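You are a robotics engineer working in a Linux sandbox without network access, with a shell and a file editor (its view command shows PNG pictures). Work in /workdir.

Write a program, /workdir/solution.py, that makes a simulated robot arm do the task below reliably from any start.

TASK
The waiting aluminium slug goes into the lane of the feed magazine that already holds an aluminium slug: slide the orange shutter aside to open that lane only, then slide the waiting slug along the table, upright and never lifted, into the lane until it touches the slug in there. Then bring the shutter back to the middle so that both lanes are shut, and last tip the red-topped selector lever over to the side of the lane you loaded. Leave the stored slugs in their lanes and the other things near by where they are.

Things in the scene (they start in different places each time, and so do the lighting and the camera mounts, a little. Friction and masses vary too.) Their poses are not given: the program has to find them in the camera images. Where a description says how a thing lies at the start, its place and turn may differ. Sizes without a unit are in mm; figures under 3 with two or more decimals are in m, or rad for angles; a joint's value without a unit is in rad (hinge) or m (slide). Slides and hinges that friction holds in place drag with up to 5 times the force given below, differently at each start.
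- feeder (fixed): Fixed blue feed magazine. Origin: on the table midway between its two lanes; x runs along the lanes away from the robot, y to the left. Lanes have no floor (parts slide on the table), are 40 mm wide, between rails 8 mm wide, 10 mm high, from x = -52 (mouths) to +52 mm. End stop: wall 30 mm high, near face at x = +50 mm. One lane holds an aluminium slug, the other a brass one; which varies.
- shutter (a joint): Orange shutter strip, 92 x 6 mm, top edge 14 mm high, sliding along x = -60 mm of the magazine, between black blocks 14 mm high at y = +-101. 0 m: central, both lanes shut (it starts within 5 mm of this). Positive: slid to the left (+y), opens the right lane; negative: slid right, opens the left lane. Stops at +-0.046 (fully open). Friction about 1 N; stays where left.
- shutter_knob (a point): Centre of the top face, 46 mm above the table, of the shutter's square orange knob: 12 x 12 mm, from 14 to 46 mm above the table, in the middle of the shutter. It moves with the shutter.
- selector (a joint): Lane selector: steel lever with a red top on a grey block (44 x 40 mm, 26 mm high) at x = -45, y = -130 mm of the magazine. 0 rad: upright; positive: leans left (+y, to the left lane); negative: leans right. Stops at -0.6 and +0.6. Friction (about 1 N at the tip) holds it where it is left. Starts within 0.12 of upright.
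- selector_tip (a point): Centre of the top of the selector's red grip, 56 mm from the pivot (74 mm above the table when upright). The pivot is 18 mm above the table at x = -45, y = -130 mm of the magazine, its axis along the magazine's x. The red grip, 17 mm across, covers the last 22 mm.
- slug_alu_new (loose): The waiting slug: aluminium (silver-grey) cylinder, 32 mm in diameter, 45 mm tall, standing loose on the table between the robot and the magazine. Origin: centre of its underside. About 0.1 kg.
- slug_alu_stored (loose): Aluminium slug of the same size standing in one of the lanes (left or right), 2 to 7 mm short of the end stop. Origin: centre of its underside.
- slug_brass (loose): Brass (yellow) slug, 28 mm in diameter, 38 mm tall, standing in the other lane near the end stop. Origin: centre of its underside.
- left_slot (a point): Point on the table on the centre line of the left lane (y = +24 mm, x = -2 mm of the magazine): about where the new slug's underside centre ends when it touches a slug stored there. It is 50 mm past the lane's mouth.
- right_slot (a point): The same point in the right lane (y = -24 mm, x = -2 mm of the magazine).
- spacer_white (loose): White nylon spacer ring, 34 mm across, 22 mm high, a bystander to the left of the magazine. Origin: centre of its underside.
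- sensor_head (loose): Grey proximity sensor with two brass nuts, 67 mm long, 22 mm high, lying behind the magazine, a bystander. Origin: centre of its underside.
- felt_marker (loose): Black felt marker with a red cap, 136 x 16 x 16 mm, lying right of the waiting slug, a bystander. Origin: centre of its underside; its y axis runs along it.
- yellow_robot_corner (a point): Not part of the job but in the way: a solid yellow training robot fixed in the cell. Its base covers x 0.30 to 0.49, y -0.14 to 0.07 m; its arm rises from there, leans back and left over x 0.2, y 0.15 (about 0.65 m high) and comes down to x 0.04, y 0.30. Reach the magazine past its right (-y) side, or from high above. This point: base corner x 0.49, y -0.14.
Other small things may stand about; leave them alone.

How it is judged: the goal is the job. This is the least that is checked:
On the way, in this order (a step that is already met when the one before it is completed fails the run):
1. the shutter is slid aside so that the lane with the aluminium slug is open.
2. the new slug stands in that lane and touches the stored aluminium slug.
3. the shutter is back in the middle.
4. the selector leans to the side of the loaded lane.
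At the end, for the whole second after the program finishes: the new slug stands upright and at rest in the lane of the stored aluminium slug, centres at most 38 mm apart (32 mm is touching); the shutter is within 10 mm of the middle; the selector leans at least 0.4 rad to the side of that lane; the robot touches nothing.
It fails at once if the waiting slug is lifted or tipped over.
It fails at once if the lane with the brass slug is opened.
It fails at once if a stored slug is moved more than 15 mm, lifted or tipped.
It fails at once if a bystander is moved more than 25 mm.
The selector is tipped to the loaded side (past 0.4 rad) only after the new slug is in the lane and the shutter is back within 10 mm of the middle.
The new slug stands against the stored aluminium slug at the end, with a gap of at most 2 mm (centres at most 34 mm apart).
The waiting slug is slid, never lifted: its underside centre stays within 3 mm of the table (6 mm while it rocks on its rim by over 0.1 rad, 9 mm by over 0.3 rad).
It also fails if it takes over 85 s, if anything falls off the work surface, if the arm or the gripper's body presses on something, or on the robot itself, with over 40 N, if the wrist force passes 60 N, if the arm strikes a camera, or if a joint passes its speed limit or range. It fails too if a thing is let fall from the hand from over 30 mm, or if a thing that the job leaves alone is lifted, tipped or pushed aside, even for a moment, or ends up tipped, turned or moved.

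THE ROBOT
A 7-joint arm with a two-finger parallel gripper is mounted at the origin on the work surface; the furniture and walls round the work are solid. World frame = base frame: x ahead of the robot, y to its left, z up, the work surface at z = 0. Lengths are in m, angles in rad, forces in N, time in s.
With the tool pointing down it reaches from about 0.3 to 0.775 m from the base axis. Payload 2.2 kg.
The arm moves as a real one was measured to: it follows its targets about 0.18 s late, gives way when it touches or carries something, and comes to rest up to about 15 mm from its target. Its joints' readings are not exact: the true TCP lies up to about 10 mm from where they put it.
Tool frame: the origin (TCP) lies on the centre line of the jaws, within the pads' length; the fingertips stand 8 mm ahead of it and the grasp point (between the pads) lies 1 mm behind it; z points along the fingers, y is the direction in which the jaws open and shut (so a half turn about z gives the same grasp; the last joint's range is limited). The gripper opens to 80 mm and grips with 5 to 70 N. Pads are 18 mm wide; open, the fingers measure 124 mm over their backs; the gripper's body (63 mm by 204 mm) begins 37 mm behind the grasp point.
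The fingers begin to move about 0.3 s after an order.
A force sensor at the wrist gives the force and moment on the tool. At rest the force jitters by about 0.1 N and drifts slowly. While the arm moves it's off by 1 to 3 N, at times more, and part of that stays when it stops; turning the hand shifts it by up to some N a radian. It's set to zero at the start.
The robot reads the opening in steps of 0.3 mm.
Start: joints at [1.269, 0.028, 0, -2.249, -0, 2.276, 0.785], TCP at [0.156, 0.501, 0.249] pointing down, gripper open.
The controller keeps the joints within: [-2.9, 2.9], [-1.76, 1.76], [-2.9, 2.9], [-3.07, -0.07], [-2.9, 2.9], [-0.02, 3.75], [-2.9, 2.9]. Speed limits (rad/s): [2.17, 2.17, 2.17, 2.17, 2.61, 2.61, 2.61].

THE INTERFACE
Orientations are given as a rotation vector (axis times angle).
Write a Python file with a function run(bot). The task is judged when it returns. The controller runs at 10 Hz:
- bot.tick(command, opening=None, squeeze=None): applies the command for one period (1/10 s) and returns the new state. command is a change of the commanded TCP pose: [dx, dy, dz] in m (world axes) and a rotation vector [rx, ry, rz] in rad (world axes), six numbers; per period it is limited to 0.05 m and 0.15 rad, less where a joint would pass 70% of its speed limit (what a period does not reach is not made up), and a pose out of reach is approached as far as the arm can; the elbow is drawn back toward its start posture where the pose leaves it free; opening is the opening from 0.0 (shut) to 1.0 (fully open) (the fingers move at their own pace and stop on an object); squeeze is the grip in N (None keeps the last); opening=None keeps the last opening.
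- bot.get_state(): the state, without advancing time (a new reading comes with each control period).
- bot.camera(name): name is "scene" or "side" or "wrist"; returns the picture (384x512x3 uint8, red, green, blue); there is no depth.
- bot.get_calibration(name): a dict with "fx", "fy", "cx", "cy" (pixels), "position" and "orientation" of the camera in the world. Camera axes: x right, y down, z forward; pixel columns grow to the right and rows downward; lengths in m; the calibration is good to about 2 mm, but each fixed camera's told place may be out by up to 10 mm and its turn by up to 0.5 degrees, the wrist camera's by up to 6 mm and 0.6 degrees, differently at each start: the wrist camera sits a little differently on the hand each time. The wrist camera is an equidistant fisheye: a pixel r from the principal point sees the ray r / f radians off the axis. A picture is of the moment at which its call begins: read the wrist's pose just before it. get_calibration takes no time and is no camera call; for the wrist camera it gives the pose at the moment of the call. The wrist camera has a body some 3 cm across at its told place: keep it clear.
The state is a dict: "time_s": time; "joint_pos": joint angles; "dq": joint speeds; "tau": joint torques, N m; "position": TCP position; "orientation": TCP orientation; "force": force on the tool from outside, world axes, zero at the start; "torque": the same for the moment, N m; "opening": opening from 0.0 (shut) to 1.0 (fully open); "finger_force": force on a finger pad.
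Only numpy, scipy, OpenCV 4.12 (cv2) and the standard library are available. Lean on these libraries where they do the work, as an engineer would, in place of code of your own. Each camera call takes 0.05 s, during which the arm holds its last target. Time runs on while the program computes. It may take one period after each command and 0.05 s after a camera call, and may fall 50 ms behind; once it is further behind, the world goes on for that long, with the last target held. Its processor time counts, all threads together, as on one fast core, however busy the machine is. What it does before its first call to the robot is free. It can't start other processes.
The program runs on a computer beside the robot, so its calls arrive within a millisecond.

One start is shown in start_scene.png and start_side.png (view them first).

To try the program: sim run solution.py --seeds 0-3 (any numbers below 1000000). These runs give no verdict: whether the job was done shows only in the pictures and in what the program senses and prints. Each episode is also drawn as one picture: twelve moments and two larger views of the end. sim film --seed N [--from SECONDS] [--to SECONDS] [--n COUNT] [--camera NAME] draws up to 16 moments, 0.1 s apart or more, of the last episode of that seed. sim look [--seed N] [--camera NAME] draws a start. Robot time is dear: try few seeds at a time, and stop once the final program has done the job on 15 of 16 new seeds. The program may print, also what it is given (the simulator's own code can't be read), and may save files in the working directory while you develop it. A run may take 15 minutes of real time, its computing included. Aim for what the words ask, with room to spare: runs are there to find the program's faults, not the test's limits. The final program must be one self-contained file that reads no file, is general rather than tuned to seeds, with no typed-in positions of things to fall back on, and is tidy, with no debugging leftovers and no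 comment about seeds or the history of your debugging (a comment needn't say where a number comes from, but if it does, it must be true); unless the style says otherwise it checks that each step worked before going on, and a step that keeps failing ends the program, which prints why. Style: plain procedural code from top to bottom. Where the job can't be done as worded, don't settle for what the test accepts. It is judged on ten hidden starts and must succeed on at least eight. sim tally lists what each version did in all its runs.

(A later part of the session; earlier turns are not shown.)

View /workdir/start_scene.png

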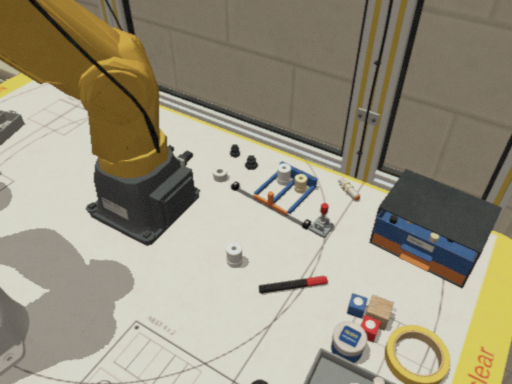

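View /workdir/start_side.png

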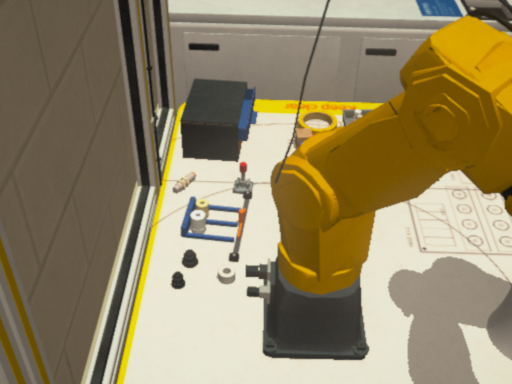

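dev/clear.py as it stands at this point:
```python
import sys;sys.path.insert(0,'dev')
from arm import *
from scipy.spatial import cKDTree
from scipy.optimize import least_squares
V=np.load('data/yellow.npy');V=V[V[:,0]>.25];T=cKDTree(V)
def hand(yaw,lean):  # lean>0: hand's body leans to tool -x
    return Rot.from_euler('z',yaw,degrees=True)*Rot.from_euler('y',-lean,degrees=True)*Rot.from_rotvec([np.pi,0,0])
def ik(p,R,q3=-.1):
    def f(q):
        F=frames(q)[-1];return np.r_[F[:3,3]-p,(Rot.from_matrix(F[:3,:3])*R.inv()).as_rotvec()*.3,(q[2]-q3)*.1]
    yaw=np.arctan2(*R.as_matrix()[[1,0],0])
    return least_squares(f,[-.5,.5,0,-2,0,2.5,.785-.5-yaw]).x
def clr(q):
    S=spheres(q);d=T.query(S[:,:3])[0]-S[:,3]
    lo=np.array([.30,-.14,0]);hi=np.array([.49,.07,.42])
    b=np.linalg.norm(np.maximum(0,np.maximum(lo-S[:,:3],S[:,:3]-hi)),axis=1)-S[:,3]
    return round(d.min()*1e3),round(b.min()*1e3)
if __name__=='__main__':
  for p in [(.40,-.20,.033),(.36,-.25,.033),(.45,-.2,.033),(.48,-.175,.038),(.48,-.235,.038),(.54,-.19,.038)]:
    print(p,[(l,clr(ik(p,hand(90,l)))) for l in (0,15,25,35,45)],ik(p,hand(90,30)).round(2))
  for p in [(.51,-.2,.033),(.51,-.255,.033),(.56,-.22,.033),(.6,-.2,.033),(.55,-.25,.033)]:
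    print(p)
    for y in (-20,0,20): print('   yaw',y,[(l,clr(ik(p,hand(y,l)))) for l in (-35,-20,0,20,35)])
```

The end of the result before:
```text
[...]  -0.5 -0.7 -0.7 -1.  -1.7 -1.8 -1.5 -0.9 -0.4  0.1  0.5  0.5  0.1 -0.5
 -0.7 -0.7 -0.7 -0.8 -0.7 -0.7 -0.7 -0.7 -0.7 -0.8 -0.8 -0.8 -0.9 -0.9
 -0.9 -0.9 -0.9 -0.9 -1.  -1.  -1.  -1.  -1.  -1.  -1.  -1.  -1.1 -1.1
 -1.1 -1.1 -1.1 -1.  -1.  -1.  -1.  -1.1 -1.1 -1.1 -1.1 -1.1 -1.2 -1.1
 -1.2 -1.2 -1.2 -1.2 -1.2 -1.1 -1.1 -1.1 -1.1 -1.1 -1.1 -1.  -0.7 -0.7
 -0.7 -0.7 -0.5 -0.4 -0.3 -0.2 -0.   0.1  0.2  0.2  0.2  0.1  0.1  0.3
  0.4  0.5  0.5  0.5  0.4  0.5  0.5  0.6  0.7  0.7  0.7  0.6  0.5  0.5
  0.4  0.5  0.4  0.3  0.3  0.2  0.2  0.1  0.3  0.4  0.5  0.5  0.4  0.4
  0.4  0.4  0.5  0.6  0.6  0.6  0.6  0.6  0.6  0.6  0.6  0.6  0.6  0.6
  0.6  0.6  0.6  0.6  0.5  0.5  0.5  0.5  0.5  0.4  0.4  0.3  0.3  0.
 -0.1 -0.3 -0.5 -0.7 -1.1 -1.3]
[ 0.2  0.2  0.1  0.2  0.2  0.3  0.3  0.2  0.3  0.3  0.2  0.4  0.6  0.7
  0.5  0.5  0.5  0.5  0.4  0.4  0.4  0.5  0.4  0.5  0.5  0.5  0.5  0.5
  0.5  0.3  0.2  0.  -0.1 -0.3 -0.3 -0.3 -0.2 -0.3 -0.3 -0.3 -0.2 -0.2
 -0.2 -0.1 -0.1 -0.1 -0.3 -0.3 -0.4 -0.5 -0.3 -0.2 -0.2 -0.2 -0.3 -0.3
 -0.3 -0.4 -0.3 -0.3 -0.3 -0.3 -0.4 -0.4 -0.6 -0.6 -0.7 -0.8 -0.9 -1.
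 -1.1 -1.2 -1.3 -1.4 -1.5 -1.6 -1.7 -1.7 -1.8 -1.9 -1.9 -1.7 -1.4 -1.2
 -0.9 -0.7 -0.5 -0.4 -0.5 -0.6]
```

```bash
cd /workdir; cat > dev/head.py <<'E'
import numpy as np, pickle, os
from scipy.spatial.transform import Rotation as Rot
DH=[(0,.333,0),(0,0,-np.pi/2),(0,.316,np.pi/2),(.0825,0,np.pi/2),(-.0825,.384,-np.pi/2),(0,0,np.pi/2),(.088,0,np.pi/2)]
def fk(q):
    T=np.eye(4)
    for (a,d,al),t in zip(DH,q):
        ca,sa,c,s=np.cos(al),np.sin(al),np.cos(t),np.sin(t)
        T=T@np.array([[c,-s,0,a],[s*ca,c*ca,-sa,-d*sa],[s*sa,c*sa,ca,d*ca],[0,0,0,1]])
    E=np.eye(4);E[:3,:3]=Rot.from_rotvec([0,0,-np.pi/4]).as_matrix();E[2,3]=.2112
    T=T@E;return T[:3,3],Rot.from_matrix(T[:3,:3])
def hand(yaw,lean):
    return Rot.from_euler('z',yaw,degrees=True)*Rot.from_euler('y',-lean,degrees=True)*Rot.from_rotvec([np.pi,0,0])
def run(bot):
    log=[];pics=[]
    s=bot.get_state();C=[s['position'].copy(),Rot.from_rotvec(s['orientation'])]
    def go(p,R,o=None,sq=None):
        s=bot.tick(np.r_[p-C[0],(R*C[1].inv()).as_rotvec()],o,sq);C[0]=p;C[1]=R
        log.append((p,R.as_rotvec(),s));return s
    def say(t=''):
        s=bot.get_state();print(t,round(s['time_s'],1),s['joint_pos'].round(2),s['position'].round(3),((s['position']-C[0])*1e3).round(1),s['force'].round(1),s['tau'][:3].round(1))
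    def snap(names=("wrist","scene","side")):
        D={'state':bot.get_state()}
        for n in names: D[n]=(bot.get_calibration(n),bot.camera(n))
        pics.append(D);say()
    def jm(a,b,n):
        for i in range(1,n+1):
            u=i/n;u=u*u*(3-2*u);go(*fk(np.array(a)*(1-u)+np.array(b)*u))
    def lm(p,R,n,w8=5):
        p0,R0=C;w=(R*R0.inv()).as_rotvec()
        for i in range(1,n+1):
            u=i/n;u=u*u*(3-2*u);go(p0+(np.array(p)-p0)*u,Rot.from_rotvec(w*u)*R0)
        for i in range(w8):go(*C)
    def cross():
        a=[1.27,-.55,0,-1.55,0,1.5,.785];jm(s['joint_pos'],a,20);jm(a,[-.75]+a[1:],28)
E
cat dev/head.py - > probe.py <<'E'
    def feel(y1):
        while C[0][1]<y1:
            t=go(C[0]+[0,.0025,0],C[1])
            if t['tau'][0]>3.2 or np.linalg.norm(t['force'])>6: say('CONTACT');break
        else: say('free')
        snap()
    cross()
    lm([.45,-.38,.3],hand(0,0),25,0)
    lm([.62,-.32,.075],hand(0,0),20);feel(-.17)
    lm([.62,-.32,.075],hand(0,0),8,0)
    lm([.53,-.30,.075],hand(0,0),8);feel(-.17)
    lm([.53,-.32,.075],hand(0,0),8,0)
    lm([.40,-.32,.075],hand(0,0),10);feel(-.2)
    lm([.40,-.32,.075],hand(0,0),8,0)
    lm([.45,-.30,.15],hand(45,35),20);snap()
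    lm([.53,-.28,.12],hand(45,35),10);snap()
    lm([.62,-.26,.075],hand(45,35),12);feel(-.15)
    lm([.53,-.28,.12],hand(90,30),20);snap()
    lm([.62,-.26,.075],hand(90,30),12);feel(-.15)
    lm([.53,-.28,.12],hand(90,30),10,0)
    lm([.40,-.32,.03],hand(90,30),15)
    for i in range(40):
        t=go(C[0]+[0,0,-.001],C[1])
        if t['force'][2]>12: break
    for i in range(10): go(*C)
    say('table')
    for i in range(30):
        t=go(C[0]+[.002,0,0],C[1])
    for i in range(15):
        t=go(C[0]+[0,0,.001],C[1])
    pickle.dump((log,pics),open('data/feel.pkl','wb'))
E
sim run probe.py --seeds 0
```

```text
seed 0: ran (57.4 s)
  peaks (forces smoothed over 0.04 s; joint_speed as a share of its limit): {'wrist_N': 17.42, 'joint_speed': 0.45}
  printed:
    CONTACT 12.8 [-0.4   0.72  0.   -1.69  0.02  2.4   0.37] [ 0.624 -0.258  0.073] [  3.6 -12.7  -2.3] [ 0.4 -0.3  0.1] [  3.3 -47.3   2.1]
     12.9 [-0.4   0.72  0.01 -1.69  0.02  2.4   0.37] [ 0.623 -0.255  0.073] [  3.2 -10.3  -2.4] [ 0.5 -0.6  0.2] [  3.3 -47.2   2.1]
    CONTACT 18.2 [-0.42  0.51  0.   -2.07  0.02  2.58  0.35] [ 0.537 -0.238  0.075] [  7.4 -17.6  -0.4] [ 0.1 -0.7 -0.1] [  3.5 -39.5   3.3]
     18.4 [-0.42  0.51  0.   -2.07  0.02  2.58  0.35] [ 0.538 -0.237  0.075] [  7.9 -17.1   0.3] [ 0.5 -0.5  0. ] [  3.8 -39.4   3.6]
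    CONTACT 23.2 [-0.6   0.33 -0.   -2.42  0.02  2.73  0.17] [ 0.403 -0.276  0.07 ] [  2.5 -19.   -4.6] [ 0.3 -0.4  0.1] [  3.5 -33.5   3.2]
     23.4 [-0.6   0.33 -0.   -2.42  0.02  2.74  0.17] [ 0.402 -0.276  0.07 ] [  1.8 -18.6  -4.9] [ 0.6 -0.3  0. ] [  3.9 -33.5   3.5]
     26.8 [-1.17  0.3   0.46 -2.26  0.72  2.43 -1.3 ] [ 0.446 -0.298  0.148] [-4.2  1.6 -2.1] [ 0.  -0.3  0.3] [  0.5 -31.    2.9]
     28.4 [-1.    0.46  0.42 -2.1   0.73  2.5  -1.25] [ 0.523 -0.276  0.124] [-7.   3.6  3.5] [0.  0.1 0.5] [  0.4 -34.9   4.5]
    free 34.5 [-0.79  0.7   0.51 -1.97  0.69  2.74 -1.07] [ 0.625 -0.158  0.071] [ 4.7 -7.6 -3.5] [-0.1  0.   0.7] [  0.3 -40.8   9.8]
     34.7 [-0.79  0.69  0.52 -1.97  0.69  2.74 -1.07] [ 0.625 -0.154  0.071] [ 4.7 -4.2 -3.5] [ 0.2 -0.   0.5] [  0.1 -40.7   9.6]
     37.4 [-0.89  0.61  0.33 -1.79  0.28  2.07 -1.52] [ 0.53  -0.277  0.119] [-0.4  3.1 -0.9] [-0.   0.1  0.5] [  0.2 -42.    4.9]
    free 43.5 [-0.6   0.77  0.28 -1.65  0.34  2.16 -1.42] [ 0.624 -0.159  0.072] [ 3.9 -9.2 -2.5] [-0.1  0.   0.3] [  0.3 -46.6   6.6]
     43.6 [-0.59  0.77  0.28 -1.65  0.34  2.16 -1.41] [ 0.624 -0.156  0.072] [ 3.9 -5.7 -2.6] [-0.1  0.1  0.2] [ -0.1 -46.5   6.4]
    table 51.6 [-0.95  0.65  0.18 -2.02  0.33  2.25 -1.81] [ 0.402 -0.319  0.012] [ 2.4  1.4 22.4] [-1.4  0.7 10.8] [ -1.  -34.1   3.4]
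seed 0 drawn, picture: /workdir/pics/film_16_0.png
1 run
```

```bash
cd /workdir; cat > dev/ctl.py <<'E'
import sys,pickle;sys.path.insert(0,'dev')
from clear import *
Q0=np.array([1.269,0.028,0,-2.249,0,2.276,0.785])
def step(q,p,R,K,W=np.ones(7)):
    for it in range(2):
        F=frames(q);J=np.array([np.r_[np.cross(f[:3,2],F[-1][:3,3]-f[:3,3]),f[:3,2]] for f in F[:7]]).T
        e=np.r_[p-F[-1][:3,3],(R*Rot.from_matrix(F[-1][:3,:3]).inv()).as_rotvec()]
        Ji=np.linalg.pinv(J);q=q+Ji@e
        if it==0:q=q+(np.eye(7)-Ji@J)@(K*(Q0-q))
    return q
def simu(log,K):
    q=Q0.copy();o=[]
    for p,r,s in log: q=step(q,p,Rot.from_rotvec(r),K);o.append(q)
    return np.array(o)
if __name__=='__main__':
    L=[pickle.load(open('data/%s.pkl'%n,'rb'))[0] for n in ('sweep','feel')]
    def f(K): return np.concatenate([simu(l,K)[:-2,2]-np.array([s['joint_pos'][2] for _,_,s in l])[2:] for l in L])
    r=least_squares(f,np.array([0,0,.03,0,0,0,0.]),diff_step=None,x_scale=.01,max_nfev=8);print(r.x.round(4),np.std(r.fun))
    for p,r,s in L[1][-90:]: print(round(s['time_s'],1),(p*1e3).round(1),(s['position']*1e3).round(1),s['force'].round(1),((Rot.from_rotvec(s['orientation'])*Rot.from_rotvec(r).inv()).as_rotvec()).round(3),s['joint_pos'][2].round(2))
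E
python3 dev/ctl.py; python3 - <<'E'
import pickle,cv2,numpy as np
log,P=pickle.load(open('data/feel.pkl','rb'))
ims=[P[k][n][1][...,::-1] for n in ['wrist','scene'] for k in (4,5,6,7)]+[P[k]['wrist'][1][...,::-1] for k in (0,1,2,3)]
cv2.imwrite('pics/t.png',np.vstack([np.hstack(ims[i:i+4]) for i in (0,4,8)]))
E
```

View /workdir/pics/t.png

```text
[-0.0168 -0.0907  0.0437  0.8067  0.008  -0.2873  0.1041] 0.09473959410918442
47.2 [ 400. -320.   24.] [ 405.  -320.5   30.3] [-0.   0.1  0.4] [ 0.001  0.011 -0.019] 0.16
47.3 [ 400. -320.   23.] [ 404.8 -320.4   30. ] [-0.   0.2  0.6] [ 0.001  0.012 -0.019] 0.16
47.4 [ 400. -320.   22.] [ 404.6 -320.4   29.5] [-0.   0.2  0.6] [ 0.     0.012 -0.02 ] 0.16
47.5 [ 400. -320.   21.] [ 404.5 -320.3   28.7] [-0.1  0.   0.5] [ 0.     0.012 -0.02 ] 0.16
47.6 [ 400. -320.   20.] [ 404.4 -320.2   27.7] [-0.1 -0.   0.5] [-0.     0.012 -0.02 ] 0.16
47.7 [ 400. -320.   19.] [ 404.2 -320.1   26.6] [-0.2  0.1  0.5] [-0.     0.012 -0.02 ] 0.16
47.8 [ 400. -320.   18.] [ 404.1 -319.9   25.5] [-0.1  0.   0.5] [ 0.     0.012 -0.021] 0.16
47.9 [ 400. -320.   17.] [ 404.  -319.8   24.4] [0.2 0.2 0.4] [ 0.     0.012 -0.021] 0.16
48.0 [ 400. -320.   16.] [ 403.8 -319.7   23.4] [-0.1  0.2  0.6] [ 0.     0.012 -0.021] 0.16
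48.1 [ 400. -320.   15.] [ 403.7 -319.6   22.4] [0.1 0.  0.2] [-0.     0.012 -0.021] 0.16
48.2 [ 400. -320.   14.] [ 403.6 -319.5   21.5] [0.  0.  0.5] [-0.     0.012 -0.021] 0.16
48.3 [ 400. -320.   13.] [ 403.4 -319.4   20.5] [-0.2 -0.   0.6] [-0.     0.012 -0.021] 0.16
48.4 [ 400. -320.   12.] [ 403.3 -319.2   19.5] [0.1 0.2 0.5] [-0.     0.012 -0.021] 0.16
48.5 [ 400. -320.   11.] [ 403.1 -319.1   18.5] [-0.2 -0.   0.7] [-0.     0.013 -0.021] 0.16
48.6 [ 400. -320.   10.] [ 403.  -319.    17.5] [-0.1 -0.3  0.6] [-0.001  0.013 -0.021] 0.16
48.7 [ 400. -320.    9.] [ 402.9 -318.8   16.5] [-0.1 -0.1  0.5] [-0.001  0.013 -0.021] 0.16
48.8 [ 400. -320.    8.] [ 402.7 -318.8   15.6] [-0.1  0.2  0.4] [-0.001  0.013 -0.021] 0.16
48.9 [ 400. -320.    7.] [ 402.5 -318.6   14.6] [-0.1  0.1  0.6] [-0.001  0.013 -0.02 ] 0.16
49.0 [ 400. -320.    6.] [ 402.4 -318.5   13.6] [ 0.2 -0.4  1.2] [-0.001  0.013 -0.02 ] 0.17
49.1 [ 400. -320.    5.] [ 402.5 -318.5   13.3] [-0.3  0.1  2.1] [-0.001  0.012 -0.02 ] 0.17
49.2 [ 400. -320.    4.] [ 402.5 -318.6   13.3] [-0.4  0.3  2.2] [-0.001  0.012 -0.02 ] 0.17
49.3 [ 400. -320.    3.] [ 402.5 -318.6   13.2] [-0.4  0.2  3.1] [-0.001  0.011 -0.02 ] 0.17
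49.4 [ 400. -320.    2.] [ 402.5 -318.6   13.1] [-0.6  0.2  3.4] [-0.001  0.011 -0.02 ] 0.17
49.5 [ 400. -320.    1.] [ 402.5 -318.6   13. ] [-0.5  0.2  4. ] [-0.001  0.011 -0.019] 0.17
49.6 [ 400. -320.   -0.] [ 402.5 -318.6   12.9] [-0.7  0.5  4.6] [-0.001  0.01  -0.019] 0.17
49.7 [ 400. -320.   -1.] [ 402.5 -318.6   12.9] [-0.7  0.3  5.2] [-0.001  0.01  -0.019] 0.17
49.8 [ 400. -320.   -2.] [ 402.5 -318.6   12.8] [-0.8  0.3  5.7] [-0.001  0.01  -0.019] 0.17
49.9 [ 400. -320.   -3.] [ 402.5 -318.6   12.7] [-0.9  0.4  6.3] [-0.     0.01  -0.019] 0.17
50.0 [ 400. -320.   -4.] [ 402.5 -318.6   12.7] [-0.9  0.4  6.9] [-0.     0.01  -0.019] 0.17
50.1 [ 400. -320.   -5.] [ 402.5 -318.6   12.6] [-1.   0.6  7.5] [-0.     0.009 -0.019] 0.17
50.2 [ 400. -320.   -6.] [ 402.5 -318.6   12.6] [-1.1  0.6  8. ] [-0.     0.009 -0.019] 0.17
50.3 [ 400. -320.   -7.] [ 402.5 -318.6   12.5] [-1.1  0.5  8.5] [-0.     0.009 -0.019] 0.17
50.4 [ 400. -320.   -8.] [ 402.5 -318.6   12.5] [-1.2  0.7  9.3] [-0.     0.009 -0.019] 0.17
50.5 [ 400. -320.   -9.] [ 402.4 -318.6   12.4] [-1.4  0.6  9.9] [ 0.     0.009 -0.019] 0.18
50.6 [ 400. -320.  -10.] [ 402.4 -318.6   12.4] [-1.4  0.7 10.5] [ 0.     0.009 -0.019] 0.18
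50.7 [ 400. -320.  -10.] [ 402.4 -318.6   12.4] [-1.5  0.7 10.9] [ 0.     0.008 -0.019] 0.18
50.8 [ 400. -320.  -10.] [ 402.4 -318.6   12.4] [-1.5  0.7 10.9] [ 0.     0.008 -0.019] 0.18
50.9 [ 400. -320.  -10.] [ 402.4 -318.6   12.4] [-1.5  0.6 10.8] [ 0.     0.008 -0.018] 0.18
51.0 [ 400. -320.  -10.] [ 402.4 -318.6   12.4] [-1.4  0.7 10.9] [ 0.001  0.008 -0.018] 0.18
51.1 [ 400. -320.  -10.] [ 402.4 -318.6   12.4] [-1.5  0.7 10.8] [ 0.001  0.008 -0.018] 0.18
51.2 [ 400. -320.  -10.] [ 402.4 -318.6   12.4] [-1.4  0.7 10.7] [ 0.001  0.008 -0.018] 0.18
51.3 [ 400. -320.  -10.] [ 402.4 -318.6   12.4] [-1.4  0.7 10.9] [ 0.001  0.008 -0.018] 0.18
51.4 [ 400. -320.  -10.] [ 402.4 -318.6   12.4] [-1.5  0.6 10.8] [ 0.001  0.008 -0.018] 0.18
51.5 [ 400. -320.  -10.] [ 402.4 -318.6   12.4] [-1.4  0.7 10.8] [ 0.001  0.007 -0.018] 0.18
51.6 [ 400. -320.  -10.] [ 402.4 -318.6   12.4] [-1.4  0.7 10.8] [ 0.001  0.007 -0.018] 0.18
51.7 [ 402. -320.  -10.] [ 402.4 -318.6   12.4] [-1.6  0.6 10.9] [ 0.001  0.007 -0.018] 0.18
51.8 [ 404. -320.  -10.] [ 402.5 -318.6   12.4] [-2.1  0.3 10.9] [ 0.001  0.007 -0.017] 0.18
51.9 [ 406. -320.  -10.] [ 402.5 -318.6   12.4] [-2.7  0.1 10.9] [ 0.     0.007 -0.016] 0.18
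52.0 [ 408. -320.  -10.] [ 402.6 -318.5   12.4] [-3.  -0.2 11.1] [-0.     0.007 -0.015] 0.18
52.1 [ 410. -320.  -10.] [ 402.7 -318.5   12.4] [-3.5 -0.3 10.9] [-0.001  0.007 -0.014] 0.18
52.2 [ 412. -320.  -10.] [ 402.8 -318.5   12.4] [-4.6 -0.1 11. ] [-0.001  0.007 -0.013] 0.18
52.3 [ 414. -320.  -10.] [ 402.8 -318.5   12.4] [-5.7 -0.  11.8] [-0.001  0.007 -0.012] 0.18
52.4 [ 416. -320.  -10.] [ 402.9 -318.6   12.3] [-6.7  0.3 12.1] [-0.002  0.007 -0.011] 0.18
52.5 [ 418. -320.  -10.] [ 403.  -318.6   12.3] [-7.5  0.2 12.5] [-0.002  0.007 -0.01 ] 0.18
52.6 [ 420. -320.  -10.] [ 403.2 -318.7   12.3] [-8.8  0.8 13.1] [-0.003  0.007 -0.009] 0.18
52.7 [ 422. -320.  -10.] [ 403.3 -318.7   12.3] [-9.6  0.8 13.3] [-0.003  0.007 -0.008] 0.18
52.8 [ 424. -320.  -10.] [ 403.4 -318.8   12.3] [-10.4   0.9  13.4] [-0.002  0.008 -0.006] 0.18
52.9 [ 426. -320.  -10.] [ 403.9 -318.9   12.3] [-10.6   0.8  13.5] [-0.002  0.008 -0.004] 0.18
53.0 [ 428. -320.  -10.] [ 404.4 -319.    12.3] [-11.5   0.9  13.5] [-0.     0.008 -0.001] 0.18
53.1 [ 430. -320.  -10.] [ 405.3 -319.1   12.3] [-11.9   1.1  13.7] [0.001 0.008 0.001] 0.19
53.2 [ 432. -320.  -10.] [ 406.6 -319.2   12.3] [-11.5   0.8  13.6] [0.002 0.007 0.004] 0.19
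53.3 [ 434. -320.  -10.] [ 408.1 -319.3   12.3] [-11.7   0.8  13.4] [0.003 0.006 0.006] 0.19
53.4 [ 436. -320.  -10.] [ 409.7 -319.5   12.3] [-11.8   0.9  13.4] [0.004 0.005 0.008] 0.19
53.5 [ 438. -320.  -10.] [ 411.4 -319.6   12.4] [-12.2   0.7  13.3] [0.004 0.004 0.009] 0.19
53.6 [ 440. -320.  -10.] [ 413.4 -319.7   12.4] [-11.8   0.7  13. ] [0.004 0.004 0.01 ] 0.19
53.7 [ 442. -320.  -10.] [ 415.5 -319.7   12.4] [-11.6   0.9  13.2] [0.004 0.004 0.01 ] 0.19
53.8 [ 444. -320.  -10.] [ 417.6 -319.8   12.4] [-11.7   0.7  13.2] [0.004 0.004 0.01 ] 0.19
53.9 [ 446. -320.  -10.] [ 419.6 -319.9   12.4] [-11.7   0.6  13.4] [0.004 0.004 0.01 ] 0.19
54.0 [ 448. -320.  -10.] [ 421.6 -320.    12.4] [-11.7   0.7  13.2] [0.004 0.004 0.011] 0.19
54.1 [ 450. -320.  -10.] [ 423.7 -320.    12.5] [-11.4   0.3  13.2] [0.004 0.004 0.011] 0.19
54.2 [ 452. -320.  -10.] [ 425.7 -320.1   12.5] [-11.7   0.4  13.3] [0.004 0.004 0.011] 0.19
54.3 [ 454. -320.  -10.] [ 427.8 -320.2   12.5] [-11.3   0.5  13.4] [0.004 0.004 0.011] 0.19
54.4 [ 456. -320.  -10.] [ 429.8 -320.2   12.5] [-11.4   0.7  13.4] [0.004 0.004 0.011] 0.19
54.5 [ 458. -320.  -10.] [ 431.8 -320.3   12.5] [-11.5   0.7  13.1] [0.004 0.004 0.011] 0.19
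54.6 [ 460. -320.  -10.] [ 433.9 -320.3   12.5] [-11.6   0.2  13.3] [0.004 0.004 0.011] 0.19
54.7 [ 460. -320.   -9.] [ 435.9 -320.4   12.6] [-11.6   0.5  13.4] [0.004 0.004 0.011] 0.19
54.8 [ 460. -320.   -8.] [ 437.4 -320.4   12.6] [-10.9   0.3  12.7] [0.004 0.004 0.011] 0.19
54.9 [ 460. -320.   -7.] [ 438.4 -320.4   12.7] [-10.7   0.4  12. ] [0.003 0.003 0.011] 0.19
55.0 [ 460. -320.   -6.] [ 439.1 -320.4   12.7] [-9.9  0.3 11. ] [0.003 0.003 0.011] 0.19
55.1 [ 460. -320.   -5.] [ 440.  -320.5   12.8] [-9.3  0.  10.2] [0.003 0.002 0.011] 0.2
55.2 [ 460. -320.   -4.] [ 440.8 -320.4   12.8] [-8.5  0.1  9.5] [0.003 0.002 0.011] 0.2
55.3 [ 460. -320.   -3.] [ 441.6 -320.4   12.9] [-7.8 -0.3  8.7] [0.002 0.002 0.011] 0.2
55.4 [ 460. -320.   -2.] [ 442.5 -320.4   12.9] [-7.2 -0.1  8.2] [0.002 0.001 0.011] 0.2
55.5 [ 460. -320.   -1.] [ 443.4 -320.3   13. ] [-6.5 -0.4  7.5] [0.001 0.    0.01 ] 0.2
55.6 [ 460. -320.   -0.] [ 444.3 -320.2   13.1] [-5.7 -0.5  6.4] [ 0.001 -0.     0.01 ] 0.2
55.7 [ 460. -320.    1.] [ 445.2 -320.1   13.2] [-5.1 -0.6  5.6] [ 0.001 -0.001  0.011] 0.2
55.8 [ 460. -320.    2.] [ 446.2 -320.    13.2] [-4.6 -0.4  4.8] [ 0.001 -0.001  0.011] 0.2
55.9 [ 460. -320.    3.] [ 447.1 -319.8   13.3] [-3.6 -0.4  4.2] [ 0.    -0.002  0.011] 0.2
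56.0 [ 460. -320.    4.] [ 447.9 -319.6   13.3] [-4.7 -1.1  4.1] [ 0.    -0.002  0.011] 0.2
56.1 [ 460. -320.    5.] [ 447.9 -319.7   13.3] [-4.8 -0.8  4.1] [ 0.    -0.002  0.01 ] 0.2
```

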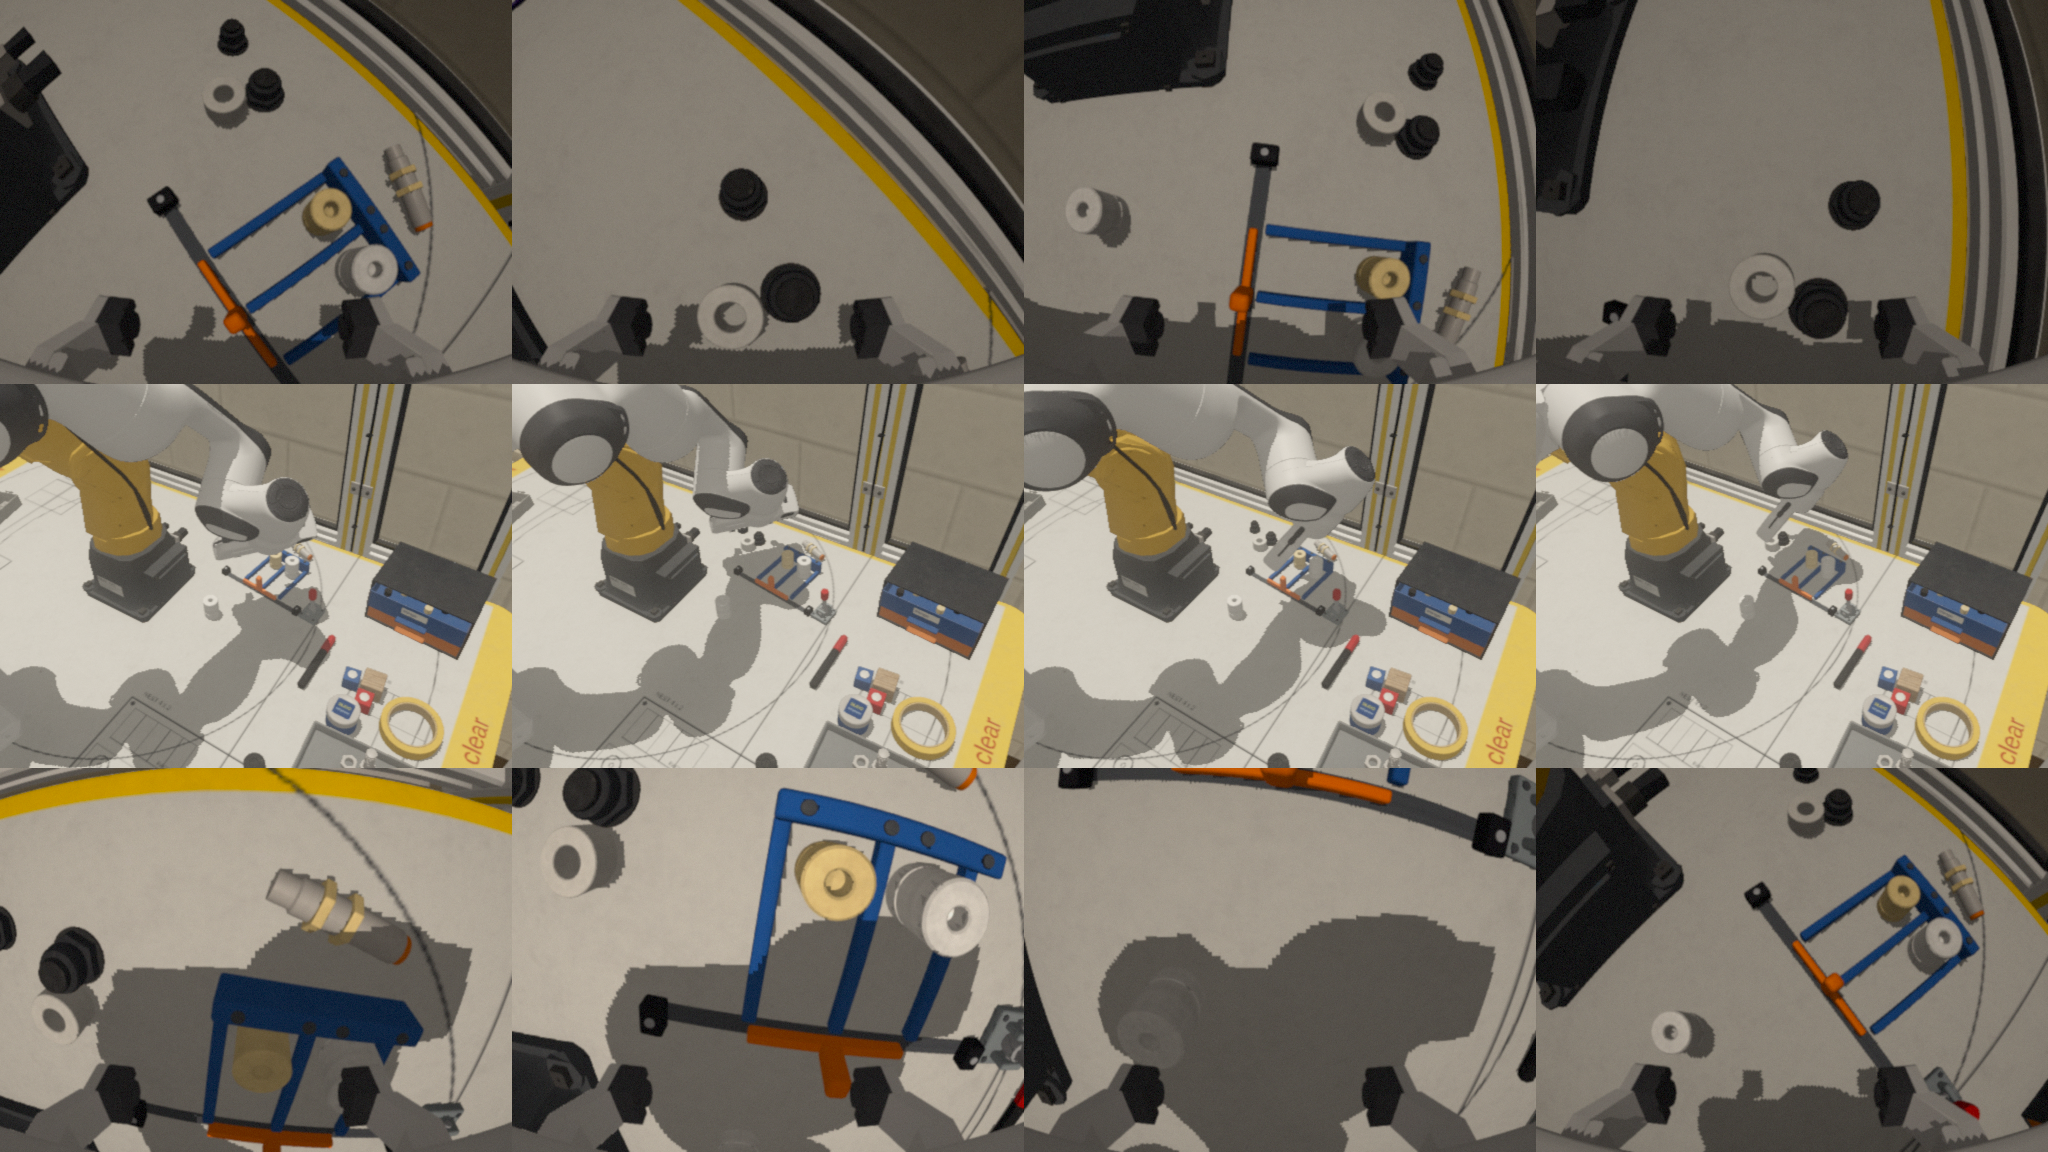

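```bash
cd /workdir; cat > dev/ctl2.py <<'E'
from ctl import *
L=[pickle.load(open('data/%s.pkl'%n,'rb'))[0] for n in ('sweep','feel')]
def f(K): return np.concatenate([simu(l,K)[:-2,2]-np.array([s['joint_pos'][2] for _,_,s in l])[2:] for l in L])
for m in ([0,0,1,0,0,0,0],[0,0,1,0,1,0,0],[0,1,1,1,1,1,0],[0,1,1,1,0,0,0]):
    for k in (.02,.05,.1,.2): print(m,k,np.sqrt(np.mean(f(k*np.array(m))**2)).round(3))
E
python3 dev/ctl2.py
```

```text
[0, 0, 1, 0, 0, 0, 0] 0.02 1.161
[0, 0, 1, 0, 0, 0, 0] 0.05 0.589
[0, 0, 1, 0, 0, 0, 0] 0.1 0.443
[0, 0, 1, 0, 0, 0, 0] 0.2 0.198
[0, 0, 1, 0, 1, 0, 0] 0.02 1.618
[0, 0, 1, 0, 1, 0, 0] 0.05 0.179
[0, 0, 1, 0, 1, 0, 0] 0.1 0.076
[0, 0, 1, 0, 1, 0, 0] 0.2 0.069
[0, 1, 1, 1, 1, 1, 0] 0.02 1.829
[0, 1, 1, 1, 1, 1, 0] 0.05 0.087
[0, 1, 1, 1, 1, 1, 0] 0.1 0.02
[0, 1, 1, 1, 1, 1, 0] 0.2 0.058
[0, 1, 1, 1, 0, 0, 0] 0.02 1.684
[0, 1, 1, 1, 0, 0, 0] 0.05 0.252
[0, 1, 1, 1, 0, 0, 0] 0.1 0.18
[0, 1, 1, 1, 0, 0, 0] 0.2 0.18
```

```bash
cd /workdir; cat > dev/map2.py <<'E'
from ctl import *
K=.1*np.array([0,1,1,1,1,1,0])
def settle(p,psi,l):
    q=np.array([-.6,.4,0,-2,0,2.4,.2])
    for u in np.linspace(0,1,15): q=step(q,np.array([.5,-.33,.16])*(1-u)+np.array(p)*u,hand(psi*u,l*u),K)
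    for i in range(40): q=step(q,np.array(p),hand(psi,l),K)
    return q
if __name__=='__main__':
  log,P=pickle.load(open('data/feel.pkl','rb'))
  for k in (0,1,2,5,7): print(P[k]['state']['position'].round(3),clr(P[k]['state']['joint_pos']))
  for p in [(.39,-.19,.035),(.46,-.19,.035),(.54,-.195,.035),(.64,-.195,.035),(.54,-.25,.035),(.64,-.25,.035),(.54,-.35,.035)]:
    print(p)
    for psi in (0,15,25,35,45,60,90):
        print('  %2d'%psi,' '.join('%4d/%4d q3 %.1f q5 %.1f q6 %.1f |'%(*clr(q),q[2],q[4],q[5]) for q in [settle(p,psi,l) for l in (15,20,25,30,35)]))
E
python3 dev/map2.py
```

```text
[ 0.624 -0.258  0.073] (-6, -38)
[ 0.537 -0.238  0.075] (2, -51)
[ 0.403 -0.276  0.07 ] (-9, -37)
[ 0.625 -0.158  0.071] (38, -27)
[ 0.624 -0.159  0.072] (25, -24)
(0.39, -0.19, 0.035)
   0  -29/ -50 q3 0.3 q5 -0.1 q6 3.3 |  -30/ -32 q3 0.4 q5 -0.2 q6 3.4 |  -26/ -32 q3 0.4 q5 -0.2 q6 3.6 |  -26/ -32 q3 0.4 q5 -0.3 q6 3.7 |  -23/ -32 q3 0.4 q5 -0.3 q6 3.8 |
  15  -27/ -52 q3 0.5 q5 -0.0 q6 3.2 |  -15/ -41 q3 0.6 q5 -0.1 q6 3.3 |  -12/ -32 q3 0.6 q5 -0.2 q6 3.4 |  -10/ -32 q3 0.7 q5 -0.3 q6 3.5 |   -7/ -32 q3 0.7 q5 -0.3 q6 3.5 |
  25  -32/ -52 q3 0.6 q5 0.1 q6 3.2 |  -15/ -52 q3 0.7 q5 -0.0 q6 3.2 |   -1/ -41 q3 0.8 q5 -0.1 q6 3.3 |    3/ -32 q3 0.8 q5 -0.2 q6 3.3 |    7/ -32 q3 0.9 q5 -0.2 q6 3.4 |
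  35  -44/ -54 q3 0.6 q5 0.2 q6 3.1 |  -29/ -52 q3 0.8 q5 0.1 q6 3.1 |  -14/ -52 q3 0.8 q5 0.1 q6 3.2 |    0/ -52 q3 0.9 q5 0.0 q6 3.2 |   12/ -41 q3 1.0 q5 0.1 q6 3.2 |
  45  -50/ -54 q3 0.6 q5 0.3 q6 3.0 |  -34/ -52 q3 0.7 q5 0.4 q6 3.0 |  -18/ -46 q3 0.8 q5 0.5 q6 3.0 |    6/ -14 q3 0.8 q5 0.8 q6 3.0 |   36/  -9 q3 0.6 q5 1.2 q6 2.7 |
  60  -46/ -52 q3 0.4 q5 0.4 q6 2.9 |  -27/ -48 q3 0.5 q5 0.6 q6 2.8 |   -2/ -22 q3 0.5 q5 0.7 q6 2.8 |   23/   3 q3 0.5 q5 0.9 q6 2.7 |   40/  13 q3 0.4 q5 0.9 q6 2.6 |
  90  -41/ -52 q3 0.2 q5 0.3 q6 2.7 |  -18/ -41 q3 0.3 q5 0.4 q6 2.6 |    4/ -20 q3 0.3 q5 0.5 q6 2.5 |   20/  -2 q3 0.3 q5 0.5 q6 2.4 |   30/   8 q3 0.3 q5 0.5 q6 2.3 |
(0.46, -0.19, 0.035)
   0  -48/ -54 q3 0.3 q5 0.0 q6 3.2 |  -49/ -54 q3 0.3 q5 -0.1 q6 3.3 |  -46/ -54 q3 0.4 q5 -0.2 q6 3.4 |  -34/ -53 q3 0.4 q5 -0.2 q6 3.6 |  -30/ -52 q3 0.4 q5 -0.3 q6 3.7 |
  15  -50/ -54 q3 0.4 q5 0.1 q6 3.1 |  -49/ -54 q3 0.5 q5 -0.0 q6 3.2 |  -50/ -54 q3 0.6 q5 -0.1 q6 3.3 |  -37/ -54 q3 0.7 q5 -0.2 q6 3.4 |  -23/ -52 q3 0.7 q5 -0.3 q6 3.5 |
  25  -50/ -54 q3 0.4 q5 0.2 q6 3.1 |  -50/ -54 q3 0.6 q5 0.1 q6 3.2 |  -49/ -52 q3 0.7 q5 -0.0 q6 3.2 |  -38/ -52 q3 0.8 q5 -0.1 q6 3.3 |  -29/ -52 q3 0.8 q5 -0.2 q6 3.3 |
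  35  -48/ -54 q3 0.4 q5 0.2 q6 3.0 |  -48/ -52 q3 0.6 q5 0.2 q6 3.1 |  -46/ -52 q3 0.7 q5 0.2 q6 3.1 |  -32/ -52 q3 0.8 q5 0.1 q6 3.1 |  -17/ -44 q3 0.9 q5 0.1 q6 3.2 |
  45  -37/ -54 q3 0.4 q5 0.3 q6 2.9 |  -27/ -52 q3 0.6 q5 0.4 q6 3.0 |  -19/ -50 q3 0.7 q5 0.4 q6 3.0 |   -7/ -33 q3 0.8 q5 0.5 q6 3.0 |   10/ -13 q3 0.9 q5 0.5 q6 3.0 |
  60  -24/ -52 q3 0.3 q5 0.3 q6 2.8 |  -10/ -52 q3 0.4 q5 0.5 q6 2.8 |    6/ -31 q3 0.5 q5 0.6 q6 2.7 |   23/  -9 q3 0.5 q5 0.7 q6 2.7 |   38/  13 q3 0.5 q5 0.8 q6 2.6 |
  90  -10/ -52 q3 0.2 q5 0.3 q6 2.6 |    9/ -42 q3 0.2 q5 0.3 q6 2.5 |   27/ -21 q3 0.3 q5 0.4 q6 2.5 |   35/  -2 q3 0.3 q5 0.4 q6 2.4 |   44/   8 q3 0.3 q5 0.5 q6 2.3 |
(0.54, -0.195, 0.035)
   0  -35/ -54 q3 0.2 q5 0.1 q6 3.1 |  -46/ -54 q3 0.3 q5 0.0 q6 3.2 |  -50/ -54 q3 0.3 q5 -0.0 q6 3.3 |  -50/ -54 q3 0.4 q5 -0.1 q6 3.4 |  -48/ -54 q3 0.4 q5 -0.2 q6 3.6 |
  15  -32/ -54 q3 0.3 q5 0.2 q6 3.0 |  -34/ -54 q3 0.4 q5 0.1 q6 3.1 |  -39/ -54 q3 0.5 q5 0.0 q6 3.2 |  -48/ -54 q3 0.6 q5 -0.1 q6 3.3 |  -49/ -52 q3 0.7 q5 -0.2 q6 3.4 |
  25  -25/ -54 q3 0.3 q5 0.2 q6 2.9 |  -19/ -54 q3 0.4 q5 0.2 q6 3.0 |  -18/ -52 q3 0.6 q5 0.2 q6 3.1 |  -24/ -52 q3 0.7 q5 0.1 q6 3.2 |  -32/ -52 q3 0.8 q5 -0.0 q6 3.2 |
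  35  -14/ -53 q3 0.3 q5 0.2 q6 2.9 |   -4/ -52 q3 0.4 q5 0.3 q6 2.9 |    1/ -52 q3 0.6 q5 0.3 q6 3.0 |    3/ -50 q3 0.7 q5 0.3 q6 3.0 |    7/ -38 q3 0.8 q5 0.2 q6 3.1 |
  45   -3/ -52 q3 0.3 q5 0.3 q6 2.8 |   11/ -52 q3 0.4 q5 0.4 q6 2.8 |   15/ -47 q3 0.5 q5 0.4 q6 2.9 |   18/ -30 q3 0.6 q5 0.5 q6 2.9 |   21/ -12 q3 0.7 q5 0.6 q6 2.9 |
  60   10/ -49 q3 0.3 q5 0.3 q6 2.7 |   26/ -44 q3 0.3 q5 0.4 q6 2.7 |   34/ -28 q3 0.4 q5 0.5 q6 2.7 |   39/  -9 q3 0.4 q5 0.6 q6 2.6 |   43/  12 q3 0.5 q5 0.6 q6 2.6 |
  90   19/ -38 q3 0.2 q5 0.2 q6 2.5 |   35/ -35 q3 0.2 q5 0.3 q6 2.4 |   50/ -15 q3 0.2 q5 0.3 q6 2.4 |   59/   6 q3 0.3 q5 0.4 q6 2.3 |   67/  27 q3 0.3 q5 0.4 q6 2.2 |
(0.64, -0.195, 0.035)
   0  -14/ -60 q3 0.1 q5 0.1 q6 2.9 |  -12/ -55 q3 0.2 q5 0.1 q6 3.0 |  -17/ -48 q3 0.2 q5 0.1 q6 3.1 |  -22/ -54 q3 0.3 q5 0.0 q6 3.3 |  -23/ -54 q3 0.4 q5 -0.1 q6 3.4 |
  15   -2/ -50 q3 0.2 q5 0.1 q6 2.8 |    7/ -40 q3 0.3 q5 0.2 q6 2.9 |    7/ -40 q3 0.4 q5 0.2 q6 3.0 |    5/ -49 q3 0.5 q5 0.1 q6 3.1 |    7/ -53 q3 0.6 q5 0.0 q6 3.2 |
  25    3/ -43 q3 0.2 q5 0.2 q6 2.8 |   17/ -40 q3 0.3 q5 0.2 q6 2.9 |   24/ -38 q3 0.4 q5 0.3 q6 2.9 |   28/ -36 q3 0.5 q5 0.3 q6 3.0 |   32/ -36 q3 0.7 q5 0.2 q6 3.1 |
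  35    6/ -40 q3 0.2 q5 0.2 q6 2.7 |   23/ -40 q3 0.3 q5 0.3 q6 2.8 |   35/ -37 q3 0.4 q5 0.3 q6 2.8 |   48/ -23 q3 0.5 q5 0.4 q6 2.9 |   56/ -11 q3 0.6 q5 0.4 q6 2.9 |
  45    7/ -40 q3 0.2 q5 0.2 q6 2.6 |   23/ -38 q3 0.3 q5 0.3 q6 2.7 |   40/ -30 q3 0.4 q5 0.4 q6 2.7 |   52/ -13 q3 0.4 q5 0.5 q6 2.7 |   63/   7 q3 0.5 q5 0.5 q6 2.7 |
  60    5/ -40 q3 0.2 q5 0.2 q6 2.5 |   20/ -35 q3 0.3 q5 0.3 q6 2.5 |   33/ -17 q3 0.3 q5 0.4 q6 2.5 |   47/   1 q3 0.4 q5 0.4 q6 2.5 |   55/  19 q3 0.4 q5 0.5 q6 2.5 |
  90   -5/ -40 q3 0.1 q5 0.2 q6 2.3 |    5/ -30 q3 0.2 q5 0.2 q6 2.3 |   10/ -12 q3 0.2 q5 0.3 q6 2.2 |   11/  -7 q3 0.3 q5 0.3 q6 2.1 |   12/ -16 q3 0.3 q5 0.4 q6 2.1 |
(0.54, -0.25, 0.035)
   0  -11/ -52 q3 0.2 q5 0.1 q6 3.0 |  -13/ -52 q3 0.3 q5 0.1 q6 3.1 |  -19/ -52 q3 0.4 q5 0.0 q6 3.2 |  -27/ -52 q3 0.5 q5 -0.1 q6 3.4 |  -32/ -52 q3 0.5 q5 -0.2 q6 3.5 |
  15    6/ -45 q3 0.3 q5 0.2 q6 2.9 |    9/ -42 q3 0.4 q5 0.2 q6 3.0 |    8/ -37 q3 0.5 q5 0.1 q6 3.1 |    1/ -33 q3 0.6 q5 0.0 q6 3.2 |   -2/ -28 q3 0.7 q5 -0.0 q6 3.3 |
  25   16/ -37 q3 0.3 q5 0.2 q6 2.9 |   25/ -29 q3 0.4 q5 0.3 q6 2.9 |   31/ -21 q3 0.5 q5 0.3 q6 3.0 |   31/ -12 q3 0.7 q5 0.2 q6 3.1 |   31/  -4 q3 0.8 q5 0.2 q6 3.1 |
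  35   26/ -28 q3 0.3 q5 0.3 q6 2.8 |   39/ -17 q3 0.4 q5 0.3 q6 2.9 |   51/  -4 q3 0.5 q5 0.4 q6 2.9 |   58/  10 q3 0.6 q5 0.4 q6 2.9 |   63/  25 q3 0.7 q5 0.5 q6 2.9 |
  45   34/ -20 q3 0.3 q5 0.3 q6 2.7 |   49/  -6 q3 0.3 q5 0.4 q6 2.8 |   65/  10 q3 0.4 q5 0.5 q6 2.8 |   73/  28 q3 0.5 q5 0.5 q6 2.7 |   76/  48 q3 0.6 q5 0.6 q6 2.7 |
  60   44/ -11 q3 0.2 q5 0.3 q6 2.6 |   60/   8 q3 0.3 q5 0.4 q6 2.6 |   77/  27 q3 0.3 q5 0.4 q6 2.6 |   93/  46 q3 0.4 q5 0.5 q6 2.5 |   98/  63 q3 0.4 q5 0.6 q6 2.5 |
  90   47/  -6 q3 0.2 q5 0.2 q6 2.4 |   55/  13 q3 0.2 q5 0.3 q6 2.4 |   64/  31 q3 0.2 q5 0.3 q6 2.3 |   72/  48 q3 0.2 q5 0.3 q6 2.2 |   76/  43 q3 0.3 q5 0.4 q6 2.1 |
(0.64, -0.25, 0.035)
   0    3/ -40 q3 0.1 q5 0.1 q6 2.8 |   16/ -38 q3 0.2 q5 0.1 q6 3.0 |   18/ -37 q3 0.3 q5 0.1 q6 3.1 |   15/ -36 q3 0.4 q5 0.1 q6 3.2 |   14/ -47 q3 0.4 q5 -0.0 q6 3.3 |
  15   14/ -37 q3 0.2 q5 0.2 q6 2.8 |   31/ -32 q3 0.2 q5 0.2 q6 2.9 |   41/ -21 q3 0.4 q5 0.2 q6 3.0 |   45/ -17 q3 0.5 q5 0.2 q6 3.1 |   47/ -16 q3 0.6 q5 0.1 q6 3.1 |
  25   18/ -31 q3 0.2 q5 0.2 q6 2.7 |   36/ -21 q3 0.3 q5 0.2 q6 2.8 |   56/  -8 q3 0.4 q5 0.3 q6 2.9 |   64/   5 q3 0.5 q5 0.3 q6 2.9 |   74/  16 q3 0.6 q5 0.3 q6 3.0 |
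  35   20/ -23 q3 0.2 q5 0.2 q6 2.6 |   37/ -12 q3 0.3 q5 0.3 q6 2.7 |   55/   4 q3 0.4 q5 0.4 q6 2.7 |   70/  21 q3 0.4 q5 0.4 q6 2.8 |   86/  39 q3 0.5 q5 0.5 q6 2.8 |
  45   21/ -17 q3 0.2 q5 0.2 q6 2.6 |   36/  -2 q3 0.3 q5 0.3 q6 2.6 |   50/  13 q3 0.3 q5 0.4 q6 2.6 |   62/  30 q3 0.4 q5 0.4 q6 2.6 |   73/  32 q3 0.5 q5 0.5 q6 2.6 |
  60   19/ -11 q3 0.2 q5 0.2 q6 2.5 |   30/   6 q3 0.2 q5 0.3 q6 2.5 |   39/  16 q3 0.3 q5 0.4 q6 2.4 |   47/  15 q3 0.3 q5 0.4 q6 2.4 |   56/  14 q3 0.4 q5 0.5 q6 2.4 |
  90    3/  -7 q3 0.1 q5 0.2 q6 2.3 |    6/ -12 q3 0.2 q5 0.2 q6 2.2 |    8/ -20 q3 0.2 q5 0.3 q6 2.1 |   11/ -30 q3 0.2 q5 0.3 q6 2.0 |   15/ -41 q3 0.3 q5 0.3 q6 1.9 |
(0.54, -0.35, 0.035)
   0   66/  34 q3 0.2 q5 0.2 q6 2.9 |   70/  39 q3 0.3 q5 0.2 q6 3.0 |   72/  39 q3 0.4 q5 0.2 q6 3.1 |   72/  39 q3 0.5 q5 0.1 q6 3.2 |   67/  39 q3 0.6 q5 -0.0 q6 3.3 |
  15   81/  47 q3 0.2 q5 0.2 q6 2.8 |   90/  59 q3 0.3 q5 0.3 q6 2.9 |  101/  66 q3 0.4 q5 0.3 q6 2.9 |  111/  73 q3 0.6 q5 0.3 q6 3.0 |  112/  80 q3 0.7 q5 0.3 q6 3.1 |
  25   85/  53 q3 0.2 q5 0.2 q6 2.7 |  102/  68 q3 0.3 q5 0.3 q6 2.8 |  116/  83 q3 0.4 q5 0.4 q6 2.8 |  132/  96 q3 0.5 q5 0.5 q6 2.8 |  143/ 110 q3 0.6 q5 0.5 q6 2.9 |
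  35   86/  59 q3 0.2 q5 0.2 q6 2.7 |  103/  69 q3 0.3 q5 0.3 q6 2.7 |  119/  77 q3 0.4 q5 0.4 q6 2.7 |  133/  85 q3 0.4 q5 0.5 q6 2.7 |  146/  94 q3 0.5 q5 0.6 q6 2.7 |
  45   85/  59 q3 0.2 q5 0.2 q6 2.6 |  100/  64 q3 0.3 q5 0.3 q6 2.6 |  112/  69 q3 0.3 q5 0.4 q6 2.6 |  123/  75 q3 0.4 q5 0.5 q6 2.6 |  133/  81 q3 0.4 q5 0.6 q6 2.5 |
  60   82/  52 q3 0.2 q5 0.2 q6 2.5 |   91/  54 q3 0.2 q5 0.3 q6 2.4 |  100/  56 q3 0.3 q5 0.4 q6 2.4 |  108/  59 q3 0.3 q5 0.4 q6 2.4 |  116/  62 q3 0.3 q5 0.5 q6 2.3 |
  90   65/  34 q3 0.1 q5 0.2 q6 2.3 |   67/  28 q3 0.2 q5 0.2 q6 2.2 |   70/  22 q3 0.2 q5 0.2 q6 2.1 |   73/  16 q3 0.2 q5 0.3 q6 2.0 |   78/  13 q3 0.2 q5 0.3 q6 1.9 |
```

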